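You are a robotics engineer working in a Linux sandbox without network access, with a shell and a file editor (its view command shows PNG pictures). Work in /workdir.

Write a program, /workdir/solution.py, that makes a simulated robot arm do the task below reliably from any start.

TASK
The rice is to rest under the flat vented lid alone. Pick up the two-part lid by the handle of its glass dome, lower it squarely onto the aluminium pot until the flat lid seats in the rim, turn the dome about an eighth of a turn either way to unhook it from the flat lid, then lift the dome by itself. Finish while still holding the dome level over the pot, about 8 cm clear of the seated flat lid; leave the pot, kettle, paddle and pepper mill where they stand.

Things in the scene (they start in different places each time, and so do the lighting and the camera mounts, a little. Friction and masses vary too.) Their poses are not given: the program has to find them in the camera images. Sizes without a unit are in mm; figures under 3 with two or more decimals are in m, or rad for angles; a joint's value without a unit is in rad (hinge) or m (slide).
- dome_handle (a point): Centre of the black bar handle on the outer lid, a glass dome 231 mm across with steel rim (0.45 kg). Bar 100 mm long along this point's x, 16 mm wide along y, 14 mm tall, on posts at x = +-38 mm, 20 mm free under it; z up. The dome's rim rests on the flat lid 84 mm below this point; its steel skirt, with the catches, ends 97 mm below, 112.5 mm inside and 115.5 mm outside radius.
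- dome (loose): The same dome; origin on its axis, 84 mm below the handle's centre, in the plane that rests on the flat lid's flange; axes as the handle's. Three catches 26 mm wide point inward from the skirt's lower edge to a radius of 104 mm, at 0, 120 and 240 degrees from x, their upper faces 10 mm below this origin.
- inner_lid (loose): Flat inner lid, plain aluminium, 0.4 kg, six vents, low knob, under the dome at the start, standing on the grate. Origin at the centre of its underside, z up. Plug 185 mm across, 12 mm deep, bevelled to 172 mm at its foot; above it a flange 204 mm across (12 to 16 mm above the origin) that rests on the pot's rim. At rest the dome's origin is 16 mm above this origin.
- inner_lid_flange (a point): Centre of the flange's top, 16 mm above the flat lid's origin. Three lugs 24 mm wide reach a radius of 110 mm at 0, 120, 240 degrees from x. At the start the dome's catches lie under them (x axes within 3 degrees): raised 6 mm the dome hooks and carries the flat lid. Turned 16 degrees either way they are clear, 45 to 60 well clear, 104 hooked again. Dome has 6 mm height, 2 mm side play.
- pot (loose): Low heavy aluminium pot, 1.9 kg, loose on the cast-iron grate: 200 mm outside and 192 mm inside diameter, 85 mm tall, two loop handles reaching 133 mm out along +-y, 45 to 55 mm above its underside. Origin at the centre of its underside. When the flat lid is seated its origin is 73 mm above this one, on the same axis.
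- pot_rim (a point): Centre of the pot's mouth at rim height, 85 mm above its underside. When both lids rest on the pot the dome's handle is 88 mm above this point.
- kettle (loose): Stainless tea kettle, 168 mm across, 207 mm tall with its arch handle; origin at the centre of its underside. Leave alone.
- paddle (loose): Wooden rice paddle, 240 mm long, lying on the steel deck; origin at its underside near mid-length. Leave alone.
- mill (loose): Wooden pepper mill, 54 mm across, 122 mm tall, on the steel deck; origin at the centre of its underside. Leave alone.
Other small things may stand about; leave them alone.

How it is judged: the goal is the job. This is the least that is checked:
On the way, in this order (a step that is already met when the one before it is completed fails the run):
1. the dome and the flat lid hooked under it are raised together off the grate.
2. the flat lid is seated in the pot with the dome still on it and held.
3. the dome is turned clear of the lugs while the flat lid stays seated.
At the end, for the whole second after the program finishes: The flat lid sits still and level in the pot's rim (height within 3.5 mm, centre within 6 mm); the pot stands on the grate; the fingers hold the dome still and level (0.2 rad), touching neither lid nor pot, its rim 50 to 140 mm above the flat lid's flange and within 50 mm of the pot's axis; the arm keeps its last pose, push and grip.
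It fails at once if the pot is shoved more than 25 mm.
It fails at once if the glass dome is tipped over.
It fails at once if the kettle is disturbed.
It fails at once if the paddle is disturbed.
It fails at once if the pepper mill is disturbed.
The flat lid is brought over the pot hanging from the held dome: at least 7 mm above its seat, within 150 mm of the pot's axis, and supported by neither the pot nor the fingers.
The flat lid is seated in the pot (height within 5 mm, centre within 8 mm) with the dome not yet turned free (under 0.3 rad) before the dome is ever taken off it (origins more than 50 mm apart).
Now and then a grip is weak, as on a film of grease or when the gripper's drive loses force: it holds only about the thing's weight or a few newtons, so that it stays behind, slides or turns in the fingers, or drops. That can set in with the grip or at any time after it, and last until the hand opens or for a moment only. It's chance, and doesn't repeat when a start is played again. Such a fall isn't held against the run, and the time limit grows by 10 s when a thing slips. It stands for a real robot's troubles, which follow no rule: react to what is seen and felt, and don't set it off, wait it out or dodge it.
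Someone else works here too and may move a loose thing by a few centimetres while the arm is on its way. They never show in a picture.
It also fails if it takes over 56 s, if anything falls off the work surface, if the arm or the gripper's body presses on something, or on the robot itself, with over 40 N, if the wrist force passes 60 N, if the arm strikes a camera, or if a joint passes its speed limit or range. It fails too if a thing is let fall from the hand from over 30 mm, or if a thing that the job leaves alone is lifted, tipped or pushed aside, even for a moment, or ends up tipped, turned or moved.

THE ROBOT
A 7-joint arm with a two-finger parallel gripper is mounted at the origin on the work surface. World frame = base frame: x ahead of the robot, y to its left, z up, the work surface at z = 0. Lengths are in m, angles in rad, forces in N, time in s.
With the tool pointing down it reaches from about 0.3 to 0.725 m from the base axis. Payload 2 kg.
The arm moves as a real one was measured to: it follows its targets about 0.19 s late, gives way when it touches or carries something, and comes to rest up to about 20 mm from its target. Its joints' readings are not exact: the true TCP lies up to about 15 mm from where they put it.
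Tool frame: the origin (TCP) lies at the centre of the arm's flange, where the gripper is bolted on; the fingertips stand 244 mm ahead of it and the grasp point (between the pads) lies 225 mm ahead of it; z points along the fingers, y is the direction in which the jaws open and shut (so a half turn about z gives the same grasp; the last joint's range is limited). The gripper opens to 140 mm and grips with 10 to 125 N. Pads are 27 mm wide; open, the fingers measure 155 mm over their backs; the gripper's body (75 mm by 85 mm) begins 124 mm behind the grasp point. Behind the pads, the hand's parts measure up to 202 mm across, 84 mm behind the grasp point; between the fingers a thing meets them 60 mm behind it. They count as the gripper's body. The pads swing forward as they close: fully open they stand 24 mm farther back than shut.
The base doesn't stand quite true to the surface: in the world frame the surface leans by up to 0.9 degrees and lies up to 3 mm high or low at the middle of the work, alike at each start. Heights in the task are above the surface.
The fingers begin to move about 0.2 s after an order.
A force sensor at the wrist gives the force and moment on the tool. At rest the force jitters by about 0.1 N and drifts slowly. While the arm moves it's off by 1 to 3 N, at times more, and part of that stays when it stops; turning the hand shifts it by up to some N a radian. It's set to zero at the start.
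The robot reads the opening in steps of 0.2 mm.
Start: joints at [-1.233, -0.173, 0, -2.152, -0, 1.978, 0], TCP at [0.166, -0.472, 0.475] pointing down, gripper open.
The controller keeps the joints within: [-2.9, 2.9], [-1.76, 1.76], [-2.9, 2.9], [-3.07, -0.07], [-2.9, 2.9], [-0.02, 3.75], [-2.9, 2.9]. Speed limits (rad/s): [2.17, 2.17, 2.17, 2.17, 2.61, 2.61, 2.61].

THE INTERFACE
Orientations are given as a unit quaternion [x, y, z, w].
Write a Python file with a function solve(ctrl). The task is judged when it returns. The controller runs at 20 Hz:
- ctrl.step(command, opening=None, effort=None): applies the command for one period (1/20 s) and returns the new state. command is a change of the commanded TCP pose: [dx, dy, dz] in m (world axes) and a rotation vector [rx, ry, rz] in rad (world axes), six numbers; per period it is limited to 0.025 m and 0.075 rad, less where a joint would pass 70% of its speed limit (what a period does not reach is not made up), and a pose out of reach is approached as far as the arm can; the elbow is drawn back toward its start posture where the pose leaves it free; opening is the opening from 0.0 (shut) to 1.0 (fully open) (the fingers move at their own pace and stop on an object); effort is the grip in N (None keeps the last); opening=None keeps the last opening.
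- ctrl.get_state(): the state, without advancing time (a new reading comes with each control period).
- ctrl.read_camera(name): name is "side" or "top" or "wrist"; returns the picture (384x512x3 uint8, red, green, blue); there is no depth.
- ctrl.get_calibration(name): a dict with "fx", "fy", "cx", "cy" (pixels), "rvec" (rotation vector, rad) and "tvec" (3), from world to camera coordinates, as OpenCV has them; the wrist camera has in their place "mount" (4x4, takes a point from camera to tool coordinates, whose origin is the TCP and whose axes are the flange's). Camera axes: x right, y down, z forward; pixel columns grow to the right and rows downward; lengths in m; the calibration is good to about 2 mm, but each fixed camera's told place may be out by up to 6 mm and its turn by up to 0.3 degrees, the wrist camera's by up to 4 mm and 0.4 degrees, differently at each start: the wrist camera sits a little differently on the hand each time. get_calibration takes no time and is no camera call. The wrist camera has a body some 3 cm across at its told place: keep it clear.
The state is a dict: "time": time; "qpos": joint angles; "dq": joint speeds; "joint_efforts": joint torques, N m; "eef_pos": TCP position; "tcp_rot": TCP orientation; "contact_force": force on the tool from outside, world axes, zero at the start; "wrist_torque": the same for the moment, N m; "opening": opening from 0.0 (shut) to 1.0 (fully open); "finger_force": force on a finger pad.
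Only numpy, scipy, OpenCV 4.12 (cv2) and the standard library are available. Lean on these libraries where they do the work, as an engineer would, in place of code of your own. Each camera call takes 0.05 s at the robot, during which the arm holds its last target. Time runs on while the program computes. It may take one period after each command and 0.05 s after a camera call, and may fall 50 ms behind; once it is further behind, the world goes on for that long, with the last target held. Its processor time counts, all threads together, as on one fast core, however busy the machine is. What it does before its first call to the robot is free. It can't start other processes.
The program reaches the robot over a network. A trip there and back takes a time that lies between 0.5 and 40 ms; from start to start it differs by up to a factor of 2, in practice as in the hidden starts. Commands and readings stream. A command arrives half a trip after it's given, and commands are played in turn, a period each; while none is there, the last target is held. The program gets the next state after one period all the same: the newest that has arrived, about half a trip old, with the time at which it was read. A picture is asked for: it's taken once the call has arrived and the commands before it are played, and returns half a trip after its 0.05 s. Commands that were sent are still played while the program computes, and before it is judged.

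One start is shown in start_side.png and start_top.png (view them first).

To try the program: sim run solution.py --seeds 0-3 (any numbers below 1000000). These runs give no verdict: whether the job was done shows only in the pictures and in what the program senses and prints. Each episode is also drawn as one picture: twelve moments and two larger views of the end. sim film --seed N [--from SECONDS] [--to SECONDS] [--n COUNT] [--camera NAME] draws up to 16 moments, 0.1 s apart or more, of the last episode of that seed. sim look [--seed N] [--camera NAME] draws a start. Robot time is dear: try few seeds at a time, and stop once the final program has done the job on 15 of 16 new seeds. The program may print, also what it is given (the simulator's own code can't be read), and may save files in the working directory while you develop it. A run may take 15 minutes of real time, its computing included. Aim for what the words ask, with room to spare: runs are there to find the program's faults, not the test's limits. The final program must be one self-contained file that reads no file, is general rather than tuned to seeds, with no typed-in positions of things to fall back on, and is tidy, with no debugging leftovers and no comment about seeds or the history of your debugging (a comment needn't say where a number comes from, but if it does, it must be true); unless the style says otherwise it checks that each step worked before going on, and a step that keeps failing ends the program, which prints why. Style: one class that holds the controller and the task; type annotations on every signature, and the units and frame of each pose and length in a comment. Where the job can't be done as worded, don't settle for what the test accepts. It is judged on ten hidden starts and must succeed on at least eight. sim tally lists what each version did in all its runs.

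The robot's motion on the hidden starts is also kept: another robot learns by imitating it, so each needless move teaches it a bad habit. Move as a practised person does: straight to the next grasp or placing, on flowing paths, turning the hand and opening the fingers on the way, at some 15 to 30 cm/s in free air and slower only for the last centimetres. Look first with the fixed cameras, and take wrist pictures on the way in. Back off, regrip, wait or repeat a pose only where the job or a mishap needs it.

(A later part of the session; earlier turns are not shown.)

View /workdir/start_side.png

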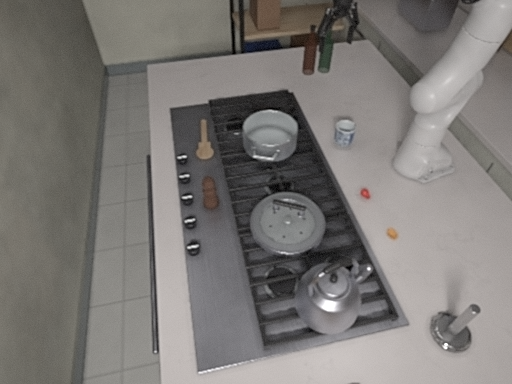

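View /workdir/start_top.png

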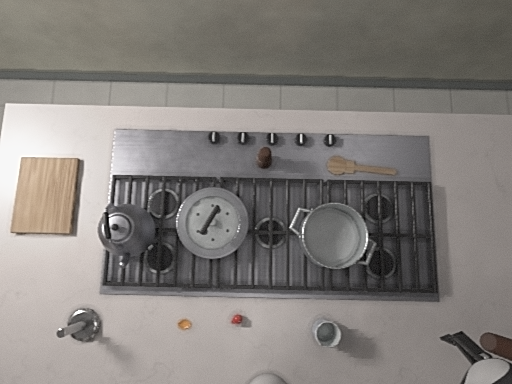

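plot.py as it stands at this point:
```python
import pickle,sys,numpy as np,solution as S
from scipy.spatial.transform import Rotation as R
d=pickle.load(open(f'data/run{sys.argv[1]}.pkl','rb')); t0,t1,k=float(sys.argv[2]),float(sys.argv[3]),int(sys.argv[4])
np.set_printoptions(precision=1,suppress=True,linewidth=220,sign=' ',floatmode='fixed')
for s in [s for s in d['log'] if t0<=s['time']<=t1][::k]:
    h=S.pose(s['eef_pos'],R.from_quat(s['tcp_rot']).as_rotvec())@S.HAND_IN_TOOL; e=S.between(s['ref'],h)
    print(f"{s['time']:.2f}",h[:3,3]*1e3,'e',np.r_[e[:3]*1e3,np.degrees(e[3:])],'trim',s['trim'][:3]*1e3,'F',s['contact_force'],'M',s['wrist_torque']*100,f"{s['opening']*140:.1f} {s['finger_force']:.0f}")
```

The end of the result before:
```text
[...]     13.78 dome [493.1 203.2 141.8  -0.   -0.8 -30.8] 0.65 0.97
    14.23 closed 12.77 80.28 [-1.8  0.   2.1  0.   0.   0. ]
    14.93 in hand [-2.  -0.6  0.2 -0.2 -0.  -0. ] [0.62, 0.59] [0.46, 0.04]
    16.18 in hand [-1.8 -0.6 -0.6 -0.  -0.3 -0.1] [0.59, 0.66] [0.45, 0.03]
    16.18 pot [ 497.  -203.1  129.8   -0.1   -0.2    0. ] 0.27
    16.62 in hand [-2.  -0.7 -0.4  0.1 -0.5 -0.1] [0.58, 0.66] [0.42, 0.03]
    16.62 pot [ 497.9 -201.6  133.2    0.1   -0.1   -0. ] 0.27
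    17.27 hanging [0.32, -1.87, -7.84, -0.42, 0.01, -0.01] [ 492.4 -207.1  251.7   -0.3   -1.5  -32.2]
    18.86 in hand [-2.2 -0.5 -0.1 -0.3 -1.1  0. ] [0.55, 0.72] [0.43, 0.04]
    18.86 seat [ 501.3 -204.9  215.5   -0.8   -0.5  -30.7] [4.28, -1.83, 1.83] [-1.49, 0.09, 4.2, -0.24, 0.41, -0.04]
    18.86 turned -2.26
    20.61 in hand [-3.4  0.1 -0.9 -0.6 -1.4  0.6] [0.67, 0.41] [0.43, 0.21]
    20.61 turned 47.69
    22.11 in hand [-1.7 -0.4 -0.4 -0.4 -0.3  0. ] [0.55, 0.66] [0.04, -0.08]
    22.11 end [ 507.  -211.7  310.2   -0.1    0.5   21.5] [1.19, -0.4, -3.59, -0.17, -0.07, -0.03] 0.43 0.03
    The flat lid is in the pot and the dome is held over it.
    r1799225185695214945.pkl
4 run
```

```bash
cd /workdir; python3 - <<'E'
import pickle,cv2,numpy as np
ims=[]
for s,i in ((11,5),(12,4),(12,8),(12,13),(7,5),(10,6)):
    ims.append(cv2.resize(pickle.load(open(f'data/run{s}.pkl','rb'))['pics'][i]['im'][...,::-1],None,fx=1.3,fy=1.3,interpolation=cv2.INTER_CUBIC))
cv2.imwrite('m.png',np.vstack([np.hstack(ims[:3]),np.hstack(ims[3:])]))
E
python3 plot.py 10 6.5 13.2 2;echo; python3 plot.py 12 4.8 6.4 1; echo;  python3 plot.py 11 12 16.5 2
```

View /workdir/m.png

```text
6.57 [ 551.7   45.9  246.3] e [ -8.4 -37.1  -1.1  -0.5  -1.1   0.4] trim [-3.5  0.7  3.2] F [-0.1 -1.4 -8.6] M [-9.9 -0.8  4.1] 13.5 79
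6.67 [ 552.1   68.2  247.0] e [-14.0 -36.2  -0.6  -0.3  -1.3   0.6] trim [-3.3  1.2  3.2] F [ 0.3 -0.9 -8.4] M [12.9 -8.5  1.5] 13.5 79
6.77 [ 553.5   86.3  247.9] e [-17.1 -36.1   0.1   0.0  -1.4   0.5] trim [-3.1  1.0  3.2] F [-0.4 -1.9 -8.1] M [-17.2   2.6   3.8] 13.5 79
6.87 [ 556.9  104.5  248.8] e [-15.9 -31.3   1.1   0.3  -1.2   0.4] trim [-2.7  1.0  3.2] F [-0.4 -1.2 -7.3] M [-12.5  -4.9   2.5] 13.5 79
6.97 [ 561.8  122.4  249.1] e [-11.9 -21.2   3.4   0.4  -1.1   0.4] trim [-2.0  1.0  3.1] F [ 0.9 -0.7 -8.0] M [  0.1 -16.9   1.1] 13.5 79
7.07 [ 566.0  138.1  248.3] e [-8.0 -8.2  7.6  0.5 -1.0  0.4] trim [-0.9  0.8  3.0] F [ 1.1  0.1 -7.9] M [ 14.5 -21.1   4.2] 13.5 79
7.17 [ 568.9  149.2  245.9] e [-5.1  2.7 11.6  0.6 -0.8  0.4] trim [ 0.1 -0.2  3.0] F [ 0.8  0.1 -8.2] M [ 19.6 -26.3   1.1] 13.5 79
7.27 [ 570.1  154.3  241.7] e [-3.8  7.8 12.7  0.6 -0.5  0.4] trim [ 0.9 -1.7  3.0] F [ 0.5 -0.3 -7.3] M [ 17.2 -24.8   2.9] 13.5 79
7.37 [ 570.1  154.0  236.0] e [-3.9  7.5 11.6  0.4 -0.0  0.3] trim [ 1.7 -3.3  2.9] F [ 0.2 -0.1 -7.8] M [  3.4 -25.3   0.6] 13.5 79
7.47 [ 570.0  150.8  230.3] e [-4.0  4.3  9.0  0.2  0.5  0.1] trim [ 2.6 -4.4  2.8] F [ 0.5 -0.2 -8.2] M [ -8.1 -30.6   2.3] 13.5 79
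7.57 [ 570.1  147.1  225.6] e [-3.9  0.6  7.1  0.0  0.9 -0.1] trim [ 3.4 -4.7  2.6] F [-0.0 -1.2 -8.3] M [-12.8 -35.9   1.5] 13.5 79
7.67 [ 570.2  144.4  222.2] e [-3.8 -2.1  6.5 -0.1  1.2 -0.3] trim [ 4.2 -4.4  2.5] F [ 0.5 -1.4 -8.3] M [-16.5 -31.4   2.4] 13.5 79
7.77 [ 571.0  143.4  219.9] e [-3.0 -3.1  7.1 -0.2  1.2 -0.4] trim [ 4.9 -3.8  2.4] F [ 0.4 -1.5 -8.1] M [-14.8 -30.3   2.8] 13.5 79
7.87 [ 572.7  143.8  218.2] e [-1.3 -2.7  8.3 -0.2  1.1 -0.4] trim [ 5.3 -3.1  2.1] F [ 0.4 -1.5 -8.2] M [ -9.6 -32.4   3.0] 13.5 79
7.97 [ 574.7  145.1  216.5] e [ 0.7 -1.4  9.5 -0.1  0.8 -0.3] trim [ 5.3 -2.8  1.7] F [ 0.2 -1.5 -7.7] M [ -8.6 -32.2   0.7] 13.5 79
8.07 [ 576.6  146.5  214.5] e [ 2.6 -0.0 10.3 -0.1  0.6 -0.3] trim [ 4.8 -2.7  1.2] F [ 0.3 -1.3 -7.3] M [ -7.3 -17.5   3.8] 13.5 79
8.17 [ 576.8  147.3  211.9] e [ 2.8  0.7 10.6 -0.1  0.5 -0.2] trim [ 4.5 -2.7  1.0] F [-0.6 -0.5 -5.6] M [-10.5  -0.9   5.6] 13.5 79
8.27 [ 577.5  147.9  210.4] e [ 3.5  1.4 12.0 -0.1  0.3 -0.1] trim [ 4.5 -2.7  1.0] F [-0.4 -1.0 -2.5] M [-10.9  36.5  13.3] 13.5 79
8.37 [ 577.7  147.9  209.9] e [ 3.7  1.4 14.3 -0.2  0.2 -0.1] trim [ 4.5 -2.7  1.0] F [-0.3 -1.4 -0.2] M [-3.9 55.9 13.8] 13.5 80
8.47 [ 578.0  147.4  209.0] e [ 2.7  0.4  9.0 -0.2  0.1 -0.1] trim [ 4.5 -2.7  1.0] F [ 0.3 -1.4  2.8] M [ 11.6  66.3  10.2] 13.5 80
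8.57 [ 578.1  147.1  208.4] e [ 0.8 -0.6  1.7 -0.1 -0.1 -0.1] trim [ 3.4 -2.2  3.2] F [-0.4 -1.1  6.2] M [ 33.0  94.3   2.9] 13.5 81
8.76 [ 578.2  147.5  208.6] e [ 0.2  0.1  0.2 -0.1 -0.1  0.3] trim [ 1.2 -1.2  7.0] F [-0.2 -1.4  4.1] M [ 22.2  83.0   8.4] 13.5 80
8.86 [ 578.4  147.8  208.8] e [ 0.2  0.6  0.4 -0.0 -0.1  1.7] trim [-1.1 -0.4 10.0] F [-1.3 -1.5  2.5] M [  18.0  116.4   13.4] 13.5 80
8.96 [ 578.2  148.5  209.7] e [-0.1  1.5  1.2 -0.0 -0.1  4.3] trim [-4.0  0.1 12.4] F [-1.8 -1.5  0.7] M [   5.7  113.0   18.5] 13.5 80
9.06 [ 577.3  149.5  210.7] e [-1.2  2.7  2.2 -0.1 -0.1  7.1] trim [-6.3  0.8 13.2] F [-2.4 -0.5 -5.3] M [ 44.7  87.4   4.3] 13.5 79
9.16 [ 576.5  151.2  210.5] e [-2.2  4.7  2.0 -0.1 -0.1  9.0] trim [-6.5  1.4 11.8] F [-0.1 -0.7 -5.9] M [  5.3 -14.2   8.7] 13.5 79
9.26 [ 576.4  151.6  210.4] e [-2.5  5.4  1.9 -0.2 -0.2  9.9] trim [-6.3  1.6 10.1] F [-0.1 -1.5 -6.7] M [ -4.3 -24.0   8.2] 13.5 79
9.36 [ 576.4  151.3  210.3] e [-2.6  5.4  1.8 -0.2 -0.3 10.3] trim [-6.0  2.0  8.3] F [-0.3 -1.3 -6.6] M [10.0 -4.5  7.5] 13.5 79
9.46 [ 576.5  150.9  210.1] e [-2.8  5.2  1.7 -0.3 -0.3 10.4] trim [-5.8  2.7  6.8] F [-0.1 -1.0 -6.4] M [ 27.4 -13.9   5.1] 13.5 79
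9.56 [ 576.6  150.5  210.0] e [-2.9  5.1  1.6 -0.4 -0.4 10.5] trim [-5.5  3.6  5.3] F [-0.4 -0.5 -6.4] M [ 26.0 -17.1   5.3] 13.5 79
9.66 [ 576.5  150.1  209.8] e [-3.1  4.9  1.4 -0.5 -0.4 10.5] trim [-5.2  4.5  3.9] F [-0.0 -0.4 -5.8] M [ 25.7 -18.1   4.5] 13.5 79
9.76 [ 576.2  149.9  209.3] e [-3.6  5.0  0.9 -0.6 -0.5 10.5] trim [-4.9  5.4  2.7] F [-0.3 -0.8 -5.8] M [ 26.6 -17.9   4.7] 13.5 79
9.86 [ 575.7  149.9  208.7] e [-4.3  5.3  0.3 -0.7 -0.5 10.5] trim [-4.5  6.3  1.4] F [-0.9 -0.5 -5.6] M [ 26.9 -17.4   4.1] 13.5 79
9.96 [ 575.5  149.9  208.0] e [-4.7  5.5 -0.5 -0.9 -0.5 10.1] trim [-4.1  7.1  0.4] F [-0.2 -0.8 -4.7] M [ 13.1 -20.1   5.3] 13.5 79
10.06 [ 575.5  149.9  207.7] e [-4.8  5.7 -0.7 -1.0 -0.5  8.5] trim [-3.7  8.0  0.2] F [-0.2 -0.7 -2.5] M [ 26.2 -25.7   3.3] 13.5 79
10.16 [ 575.5  149.9  207.7] e [-4.9  5.8 -0.7 -1.1 -0.6  6.1] trim [-3.7  8.7  1.1] F [-1.3 -1.1 -0.9] M [ 18.5  15.8   9.1] 13.5 80
10.26 [ 575.5  150.0  207.7] e [-4.9  5.9 -0.7 -1.2 -0.6  3.6] trim [-4.0  9.6  2.3] F [-0.7 -1.0 -0.7] M [ 33.6   2.1   6.2] 13.5 80
10.44 [ 575.7  149.9  207.9] e [-4.0  4.9 -0.4 -0.9 -0.9  1.3] trim [-5.2 10.0  3.8] F [-3.1 -2.4  0.4] M [-25.2  83.8  20.2] 13.5 80
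10.54 [ 575.7  149.6  208.0] e [-0.5  0.4 -0.0 -0.2 -0.2  0.4] trim [-7.1  9.8  5.5] F [-2.9 -2.7  0.1] M [-28.3  75.0  20.0] 13.5 80
10.64 [ 575.2  150.6  208.2] e [-0.4  0.7  0.3 -0.1  0.0  2.1] trim [-8.7  8.3  6.9] F [-2.7 -4.8 -1.3] M [-101.7   57.8   10.5] 13.5 80
10.74 [ 574.5  152.3  208.8] e [-1.1  2.7  0.9 -0.4  0.0  5.1] trim [-10.2   6.2   7.7] F [-2.4 -4.5 -1.3] M [-98.7  64.5  16.9] 13.5 79
10.84 [ 573.1  155.0  209.9] e [-2.6  5.6  1.9 -0.6  0.0  7.8] trim [-11.7   4.4   8.8] F [-2.1 -3.4 -2.4] M [-84.9  59.0  19.4] 13.5 79
10.94 [ 571.9  155.5  210.4] e [-3.8  6.4  2.4 -0.7  0.1  9.4] trim [-12.5   2.8   9.0] F [-0.3 -2.5 -3.5] M [-70.4 -16.4  16.6] 13.5 79
11.04 [ 571.8  154.4  210.6] e [-4.0  5.6  2.6 -0.8  0.1 10.0] trim [-12.0   2.2   8.4] F [-0.5 -1.2 -5.1] M [ -0.3 -26.5   4.4] 13.5 79
11.14 [ 571.4  153.7  210.4] e [-4.3  5.2  2.5 -0.9  0.1 10.2] trim [-11.7   2.7   8.0] F [ 0.4 -0.3 -3.6] M [ 18.5 -10.3   1.6] 13.5 79
11.24 [ 571.2  153.1  210.5] e [-4.5  4.8  2.6 -1.0  0.1 10.2] trim [-11.3   3.5   7.6] F [ 0.1 -0.6 -4.0] M [  8.1 -29.4   3.9] 13.5 79
11.34 [ 571.4  152.3  210.6] e [-4.4  4.3  2.6 -1.0  0.0  9.3] trim [-10.9   4.1   7.4] F [-0.3 -0.5 -3.0] M [ 23.6 -13.0   2.5] 13.5 79
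11.44 [ 571.5  152.2  210.7] e [-4.3  4.3  2.7 -1.1 -0.1  7.2] trim [-10.7   5.0   7.4] F [-0.7 -0.4 -3.2] M [30.0 -9.5  1.9] 13.5 79
11.54 [ 571.4  152.5  210.8] e [-4.4  4.7  2.8 -1.2 -0.2  4.6] trim [-10.6   6.1   7.5] F [-0.3  0.3 -3.0] M [ 32.5 -10.4   1.0] 13.5 79
11.64 [ 571.4  152.7  211.0] e [-4.4  4.9  3.1 -1.3 -0.3  2.5] trim [-10.7   6.3   7.7] F [-1.3 -1.0 -2.4] M [-13.7  25.5   5.3] 13.5 79
11.83 [ 571.5  152.5  211.1] e [-4.3  4.6  2.4 -1.3 -0.4  1.0] trim [-10.7   6.3   7.7] F [-1.5 -1.4 -2.2] M [-19.2  29.5   8.4] 13.5 79
11.93 [ 571.5  152.5  211.2] e [-4.1  4.5 -0.8 -1.4 -0.4  0.8] trim [-10.7   6.3   7.7] F [-1.4 -1.3 -3.0] M [-18.2  25.8   6.5] 13.5 79
12.03 [ 571.6  152.5  211.4] e [-3.7  4.1 -7.7 -1.6 -0.3  0.6] trim [-10.7   6.3   7.7] F [-0.7 -0.9 -4.3] M [-10.2  11.9   2.0] 13.5 79
12.13 [ 571.7  152.8  212.3] e [ -3.1   3.8 -17.5  -1.9  -0.3   0.6] trim [-10.7   6.3   7.7] F [-0.3 -0.2 -5.4] M [12.4 -6.3 -0.0] 13.5 79
12.23 [ 572.0  153.4  216.0] e [ -2.1   3.7 -27.2  -2.2  -0.4   0.6] trim [-10.7   6.3   7.7] F [-0.1 -0.8 -5.3] M [24.1 -0.0 -2.1] 13.5 79
12.33 [ 571.6  153.5  223.6] e [ -1.9   3.0 -33.4  -2.5  -0.5   0.6] trim [-10.7   6.3   7.7] F [ 0.1 -0.6 -5.7] M [ 17.3 -12.0   1.6] 13.5 79
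12.43 [ 570.9  153.5  235.8] e [ -1.9   2.3 -34.8  -2.7  -0.7   0.4] trim [-10.7   6.3   7.7] F [-0.4 -0.6 -4.7] M [15.1 -9.6  1.1] 13.5 79
12.53 [ 570.1  154.0  251.0] e [ -2.1   2.1 -31.9  -2.8  -0.8   0.2] trim [-10.7   6.3   7.7] F [-0.4 -0.6 -5.2] M [13.2 -9.5  0.7] 13.5 79
12.63 [ 569.3  154.5  266.6] e [ -2.5   2.2 -25.3  -2.7  -1.0  -0.0] trim [-10.7   6.3   7.7] F [ 0.0 -0.1 -4.2] M [10.2 -5.1  1.0] 13.5 79
12.73 [ 568.4  155.2  280.7] e [ -3.1   2.6 -16.4  -2.5  -1.2  -0.2] trim [-10.7   6.3   7.7] F [ 0.0 -0.2 -3.6] M [ 9.2 -3.0  0.3] 13.5 79
12.83 [ 567.7  155.6  291.5] e [-3.7  2.9 -7.4 -2.3 -1.4 -0.4] trim [-10.7   6.3   7.7] F [-0.4 -0.3 -3.5] M [ 6.7 -0.4  0.7] 13.5 79
12.93 [ 567.3  156.0  298.0] e [-4.1  3.3 -0.9 -2.1 -1.5 -0.4] trim [-10.7   6.3   7.7] F [ 0.1 -0.3 -3.3] M [ 5.8  1.8 -0.3] 13.5 79
13.03 [ 567.3  156.1  300.5] e [-4.1  3.4  1.5 -2.1 -1.6 -0.5] trim [-10.7   6.3   7.7] F [-0.2 -0.3 -4.1] M [ 6.9 -4.3  2.0] 13.5 79

4.83 [ 496.9  204.6  137.0] e [ 2.6  3.8 -3.7  0.3  0.6  0.1] trim [ 2.6 -1.6  0.1] F [-0.3 -0.3 -0.0] M [ 1.7 -3.5  0.0] 34.4 0
4.88 [ 496.9  204.6  136.4] e [ 2.5  3.7 -4.2  0.3  0.6  0.1] trim [ 2.6 -1.6  0.1] F [-0.6 -0.2  1.2] M [-8.1  4.1  0.1] 21.9 1
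4.93 [ 497.2  203.9  136.8] e [ 2.9  3.1 -3.8  0.2  0.4  0.1] trim [ 2.6 -1.6  0.1] F [ 1.3 -0.2 -1.4] M [-10.1 -31.7   2.8] 13.0 79
4.98 [ 496.9  203.6  136.8] e [ 2.6  2.7 -4.0  0.2  0.4  0.1] trim [ 2.6 -1.6  0.1] F [ 0.1 -0.4 -1.6] M [ 8.6 -7.1 -2.6] 13.0 79
5.03 [ 496.8  203.5  136.7] e [ 2.5  2.6 -4.9  0.1  0.3  0.1] trim [ 2.6 -1.6  0.1] F [-0.2 -0.1  0.5] M [ 22.1   5.9   0.2] 13.0 79
5.08 [ 496.9  203.5  136.8] e [ 2.5  2.7 -6.4  0.1  0.3  0.1] trim [ 2.6 -1.6  0.1] F [-0.0 -0.1 -1.2] M [25.5  4.3 -0.4] 13.0 79
5.13 [ 496.9  203.5  136.9] e [ 2.6  2.7 -9.1  0.1  0.2  0.1] trim [ 2.6 -1.6  0.1] F [-0.2 -0.0 -3.3] M [14.1 -7.0  0.6] 13.0 79
5.18 [ 497.0  203.4  137.1] e [  2.6   2.6 -12.9   0.0   0.2   0.1] trim [ 2.6 -1.6  0.1] F [-0.5 -0.0 -3.8] M [ 9.1 -2.2  1.2] 13.0 79
5.23 [ 497.3  203.2  137.7] e [  2.9   2.5 -17.8  -0.0   0.0   0.0] trim [ 2.6 -1.6  0.1] F [-0.5  0.0 -4.2] M [-0.1  1.9  0.8] 13.0 79
5.28 [ 497.9  203.0  138.9] e [  3.4   2.2 -23.2  -0.1  -0.2   0.0] trim [ 2.6 -1.6  0.1] F [-0.2 -0.1 -4.5] M [ 4.6 -0.9  0.4] 13.0 79
5.33 [ 498.8  202.6  140.9] e [  4.3   1.9 -28.9  -0.2  -0.5  -0.0] trim [ 2.6 -1.6  0.1] F [-1.3 -0.9 -5.0] M [-20.6  30.2   0.5] 13.0 78
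5.38 [ 500.1  202.1  143.9] e [  5.5   1.4 -34.5  -0.2  -0.9  -0.1] trim [ 2.6 -1.6  0.1] F [-0.8 -0.3 -4.4] M [-16.4  22.0   3.2] 13.0 72
5.43 [ 501.3  201.4  148.0] e [  6.6   0.7 -39.5  -0.3  -1.3  -0.1] trim [ 2.6 -1.6  0.1] F [-1.5 -0.2 -4.5] M [ 1.1 27.7 -0.5] 12.8 63
5.48 [ 501.9  200.4  153.5] e [  7.2  -0.2 -43.2  -0.5  -1.6  -0.2] trim [ 2.6 -1.6  0.1] F [-1.4 -0.7 -4.3] M [-4.5 25.4  0.6] 12.8 55
5.53 [ 502.5  199.3  160.6] e [  7.7  -1.3 -45.3  -0.7  -1.9  -0.3] trim [ 2.6 -1.6  0.1] F [-0.5 -0.1 -4.6] M [ 15.9  16.3   2.6] 12.8 45
5.77 [ 509.0  199.4  209.7] e [14.0 -1.2  4.2 -0.7 -3.3 -1.1] trim [ 2.6 -1.6  0.1] F [-0.2  0.1  2.0] M [ 3.0  1.9  0.4] 0.0 0
5.82 [ 509.3  199.5  215.9] e [13.6 -0.9 12.1 -0.6 -3.4 -1.1] trim [ 2.6 -1.6  0.1] F [-0.4 -0.3  2.0] M [ 3.9  4.9 -0.4] 0.0 0
5.87 [ 509.1  199.5  219.2] e [12.2 -0.7 18.5 -0.5 -3.3 -1.0] trim [ 2.6 -1.6  0.1] F [ 0.2 -0.7  2.2] M [ 4.2  7.0 -0.1] 0.0 0
5.92 [ 508.5  199.5  219.9] e [10.0 -0.4 23.2 -0.4 -2.9 -0.9] trim [ 2.6 -1.6  0.1] F [-0.5 -0.7  1.4] M [-0.2 12.7 -0.6] 0.0 0
5.97 [ 507.8  199.6  218.9] e [ 7.7 -0.1 26.3 -0.3 -2.4 -0.8] trim [ 2.6 -1.6  0.1] F [ 0.3  0.0  1.0] M [ 3.3 10.3 -0.7] 0.9 0
6.02 [ 506.4  199.3  216.5] e [ 4.7 -0.2 28.0 -0.2 -1.8 -0.7] trim [ 2.6 -1.6  0.1] F [-0.1  0.0  0.9] M [ 3.6  6.2  0.8] 12.1 0
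6.07 [ 504.4  198.7  212.8] e [ 1.1 -0.5 28.3 -0.2 -1.0 -0.6] trim [ 2.6 -1.6  0.1] F [ 0.1 -0.0  1.0] M [ 0.9 13.7 -1.5] 24.4 0
6.12 [ 502.9  198.3  208.3] e [-1.7 -0.7 26.9 -0.2 -0.4 -0.5] trim [ 2.6 -1.6  0.1] F [-0.4 -0.9  1.3] M [ 2.1 13.3 -0.9] 36.9 0
6.17 [ 502.3  198.4  203.2] e [-2.9 -0.5 23.5 -0.1 -0.1 -0.4] trim [ 2.6 -1.6  0.1] F [-0.8 -0.2  0.9] M [ 4.7  9.3  0.6] 49.5 0
6.22 [ 502.6  198.3  197.8] e [-2.8 -0.5 18.5 -0.0 -0.1 -0.3] trim [ 2.7 -1.5 -0.5] F [-0.5 -0.1  0.6] M [ 5.8  9.0 -1.1] 58.4 0
6.37 [ 503.8  197.6  183.4] e [-1.6 -1.2  4.4 -0.2 -0.1 -0.1] trim [ 2.8 -1.4 -0.8] F [ 0.2 -0.7 -1.0] M [ 4.3  7.4 -1.5] 58.8 0

12.00 [ 483.9   79.2  241.4] e [ -7.3 -41.7  -3.4  -1.0  -1.4   2.3] trim [-3.5 -0.1  0.8] F [ 0.0  1.3 -7.9] M [17.3 -0.6  0.6] 13.5 79
12.10 [ 483.3   94.7  242.1] e [-10.5 -45.4  -2.7  -1.1  -1.8   2.2] trim [-3.5 -0.0  0.9] F [-0.4 -0.7 -7.7] M [-25.1  -3.3   0.9] 13.5 79
12.20 [ 485.1  112.5  243.4] e [ -9.4 -41.5  -1.4  -1.1  -2.0   2.0] trim [-3.2  0.3  1.0] F [ 0.4 -0.7 -7.7] M [-16.4 -11.4  -0.7] 13.5 79
12.30 [ 487.9  131.6  244.0] e [ -6.2 -30.1   1.4  -0.9  -1.9   1.9] trim [-2.7  1.0  1.0] F [ 0.7  0.3 -7.8] M [  4.6 -22.5  -0.8] 13.5 79
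12.40 [ 490.2  148.2  243.5] e [ -3.8 -16.1   5.8  -0.6  -1.7   1.9] trim [-2.1  1.9  1.1] F [ 1.2  1.1 -7.2] M [ 21.9 -26.7  -1.0] 13.5 79
12.50 [ 491.6  159.1  241.2] e [-2.3 -5.4  9.9 -0.4 -1.4  1.8] trim [-1.5  2.6  1.2] F [ 0.5  1.0 -7.4] M [ 22.3 -36.8  -0.8] 13.5 79
12.60 [ 491.5  164.2  236.9] e [-2.4 -0.3 11.0 -0.3 -0.9  1.6] trim [-1.0  2.7  1.2] F [ 0.9  0.5 -7.3] M [ 10.6 -35.7   0.4] 13.5 79
12.70 [ 490.4  165.2  231.4] e [-3.5  0.7 10.0 -0.3 -0.3  1.4] trim [-0.4  2.6  1.2] F [ 0.5 -0.2 -8.3] M [ -8.4 -26.7  -0.8] 13.5 79
12.80 [ 489.6  164.4  226.1] e [-4.4 -0.1  7.7 -0.3  0.3  1.1] trim [ 0.5  2.5  1.2] F [ 0.6 -0.0 -8.3] M [ -7.8 -37.7   0.8] 13.5 79
12.90 [ 489.0  163.2  221.7] e [-4.9 -1.3  6.2 -0.3  0.9  0.8] trim [ 1.5  2.8  1.2] F [ 0.3 -0.1 -8.2] M [-16.3 -45.3   0.1] 13.5 79
13.00 [ 489.1  162.4  218.6] e [-4.8 -2.1  5.9 -0.3  1.2  0.6] trim [ 2.6  3.2  1.2] F [ 0.2 -0.2 -8.1] M [-19.0 -42.1   2.0] 13.5 79
13.10 [ 490.5  162.7  216.4] e [-3.5 -1.8  6.6 -0.2  1.1  0.4] trim [ 3.4  3.6  1.1] F [ 0.6 -0.1 -7.5] M [-18.3 -46.2   1.1] 13.5 79
13.20 [ 492.4  163.7  214.7] e [-1.6 -0.8  7.8 -0.1  1.0  0.2] trim [ 3.9  3.8  0.9] F [ 0.5 -0.1 -7.9] M [-17.8 -47.5  -0.0] 13.5 79
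13.30 [ 494.3  165.1  213.0] e [ 0.4  0.6  8.9  0.1  0.8  0.1] trim [ 3.9  3.8  0.5] F [-0.4 -0.0 -6.5] M [-12.1 -26.5  -1.6] 13.5 80
13.40 [ 496.3  166.4  211.8] e [  2.4   1.9  10.6   0.2   0.5   0.0] trim [ 3.5  3.4  0.0] F [ 0.6 -0.4 -6.6] M [-42.8 -45.5   4.2] 13.5 80
13.50 [ 497.3  166.8  210.6] e [ 3.4  2.3 12.3  0.3  0.3 -0.0] trim [ 3.2  3.2 -0.3] F [ 0.6 -0.4 -3.5] M [-36.6 -11.1   3.7] 13.5 80
13.60 [ 497.6  167.0  210.1] e [ 3.6  2.5 14.6  0.3  0.3 -0.1] trim [ 3.2  3.2 -0.3] F [-0.1 -0.6 -1.5] M [-54.8  16.8   6.7] 13.5 80
13.70 [ 497.8  167.1  209.5] e [ 3.9  2.6 16.9  0.3  0.2 -0.1] trim [ 3.2  3.2 -0.3] F [ 0.7 -0.5  1.3] M [-52.7  25.9   6.3] 13.5 80
13.80 [ 498.2  167.2  208.7] e [ 3.2  2.0 12.1  0.3  0.0 -0.1] trim [ 3.2  3.2 -0.3] F [ 1.3  0.0  4.1] M [-51.9  35.5   4.0] 13.5 81
13.90 [ 498.3  167.3  208.2] e [ 1.5  0.9  4.7  0.1 -0.1 -0.1] trim [ 2.8  3.0 -1.0] F [ 1.3 -0.3  4.6] M [-62.9  43.8   7.1] 13.5 81
14.08 [ 498.3  167.2  208.3] e [ 1.7  1.0  3.9  0.1 -0.0 -0.1] trim [ 2.4  2.7 -2.1] F [ 1.2 -0.2  4.5] M [-58.9  44.6   4.9] 13.5 81
14.18 [ 498.4  167.2  208.4] e [ 2.5  1.6  0.5  0.1  0.2 -0.1] trim [ 2.0  2.6 -2.8] F [ 0.5 -0.6  3.9] M [-70.4  68.0   6.6] 13.5 81
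14.28 [ 498.6  167.1  208.8] e [ 3.8  2.4 -4.8 -0.1  0.6 -0.2] trim [ 1.7  2.4 -3.1] F [-1.2 -0.8  1.7] M [-87.6 114.1   7.1] 13.5 81
14.38 [ 499.0  166.8  210.1] e [ 5.3  3.1 -9.3 -0.2  0.9 -0.2] trim [ 1.1  2.2 -3.3] F [-2.3 -1.6 -1.4] M [-88.2 123.5   6.1] 13.5 80
14.48 [ 498.8  166.2  211.6] e [  5.7   3.1 -11.2  -0.3   1.0  -0.3] trim [ 0.4  1.9 -3.2] F [-2.1 -1.5 -5.2] M [-80.9  70.1   9.6] 13.5 80
14.58 [ 498.1  165.3  212.8] e [  5.2   2.4 -10.9  -0.3   1.0  -0.3] trim [-0.5  1.6 -2.4] F [-0.3 -0.8 -8.2] M [-38.6  -3.6   2.9] 13.5 79
14.68 [ 498.1  165.0  214.3] e [ 5.1  2.0 -9.3 -0.3  0.8 -0.3] trim [-1.6  1.2 -0.7] F [ 0.3 -0.4 -7.4] M [-32.0 -24.6   1.0] 13.5 79
14.78 [ 498.2  165.1  216.4] e [ 5.3  2.1 -7.2 -0.2  0.6 -0.3] trim [-2.7  0.7  1.0] F [ 1.0  0.2 -8.0] M [-16.4 -35.6  -0.6] 13.5 79
14.88 [ 498.0  165.2  218.6] e [ 5.1  2.3 -5.1 -0.2  0.4 -0.3] trim [-3.8  0.2  2.3] F [ 0.6  0.7 -7.7] M [-18.6 -32.9  -0.8] 13.5 79
14.98 [ 497.3  165.1  220.5] e [ 4.4  2.1 -3.1 -0.2  0.2 -0.3] trim [-4.9 -0.3  3.1] F [ 0.7  0.2 -7.9] M [-18.5 -29.7   1.1] 13.5 79
15.08 [ 496.3  164.6  222.2] e [ 3.4  1.7 -1.4 -0.1  0.0 -0.3] trim [-5.7 -0.7  3.5] F [ 0.6  0.0 -7.7] M [-20.6 -26.3  -0.2] 13.5 79
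15.18 [ 495.2  164.1  223.5] e [ 2.3  1.1  1.2 -0.1 -0.1 -0.3] trim [-6.2 -0.9  3.5] F [ 0.5  0.1 -7.8] M [-21.2 -24.9   1.2] 13.5 79
15.28 [ 494.1  163.4  224.2] e [ 1.1  0.5  4.7 -0.1 -0.1 -0.3] trim [-6.5 -1.1  3.5] F [ 0.7  0.0 -7.6] M [-20.5 -25.3   0.5] 13.5 79
15.38 [ 492.6  162.8  223.7] e [-0.4 -0.2  7.1 -0.2 -0.1 -0.4] trim [-6.6 -1.1  3.4] F [ 0.5  0.1 -7.5] M [-21.6 -27.7  -0.5] 13.5 79
15.48 [ 490.9  162.2  221.8] e [-2.0 -0.8  8.0 -0.2  0.1 -0.4] trim [-6.2 -0.9  3.1] F [ 0.3 -0.1 -7.9] M [-22.1 -23.5   1.2] 13.5 79
15.58 [ 489.9  161.8  219.0] e [-3.1 -1.1  8.1 -0.2  0.2 -0.4] trim [-5.6 -0.7  2.8] F [ 0.6  0.3 -7.8] M [-21.1 -24.8   1.0] 13.5 79
15.68 [ 489.3  161.6  216.2] e [-3.7 -1.3  8.1 -0.2  0.1 -0.4] trim [-4.8 -0.4  2.6] F [ 1.3  0.3 -7.1] M [-16.0 -22.7  -1.5] 13.5 79
15.78 [ 489.9  161.9  214.2] e [-3.1 -1.0  9.0 -0.1 -0.1 -0.4] trim [-4.1 -0.2  2.2] F [ 1.1 -0.4 -7.4] M [ -8.5 -37.2  -2.5] 13.5 79
15.88 [ 489.9  161.9  211.9] e [-3.1 -1.1  9.6 -0.1 -0.2 -0.4] trim [-3.5  0.0  1.8] F [ 0.7 -0.3 -6.1] M [-13.8 -35.2  -2.3] 13.5 80
15.98 [ 489.8  161.9  210.2] e [-3.2 -1.0 10.7 -0.0 -0.3 -0.4] trim [-3.1  0.2  1.5] F [ 0.7  0.3 -5.7] M [-36.2 -20.4  -0.3] 13.5 80
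16.08 [ 489.8  162.0  208.8] e [-3.2 -1.0 12.3 -0.0 -0.3 -0.4] trim [-3.1  0.2  1.5] F [ 0.4  0.1 -4.7] M [-28.7 -12.1   1.0] 13.5 80
16.18 [ 490.3  162.1  207.8] e [-2.6 -0.8 14.1  0.0 -0.5 -0.4] trim [-3.1  0.2  1.5] F [ 1.1  0.1 -3.6] M [-14.9 -15.2   0.4] 13.5 80
16.28 [ 490.3  162.1  206.0] e [-2.7 -0.8 15.2  0.1 -0.6 -0.4] trim [-3.1  0.2  1.5] F [ 0.9 -0.2 -1.8] M [-24.8   2.0   0.3] 13.5 80
16.38 [ 490.2  162.4  205.3] e [-2.4 -0.5 14.5  0.1 -0.6 -0.4] trim [-3.5 -0.3  2.7] F [ 1.0 -0.1  1.6] M [-59.0  22.7   3.2] 13.5 80
```

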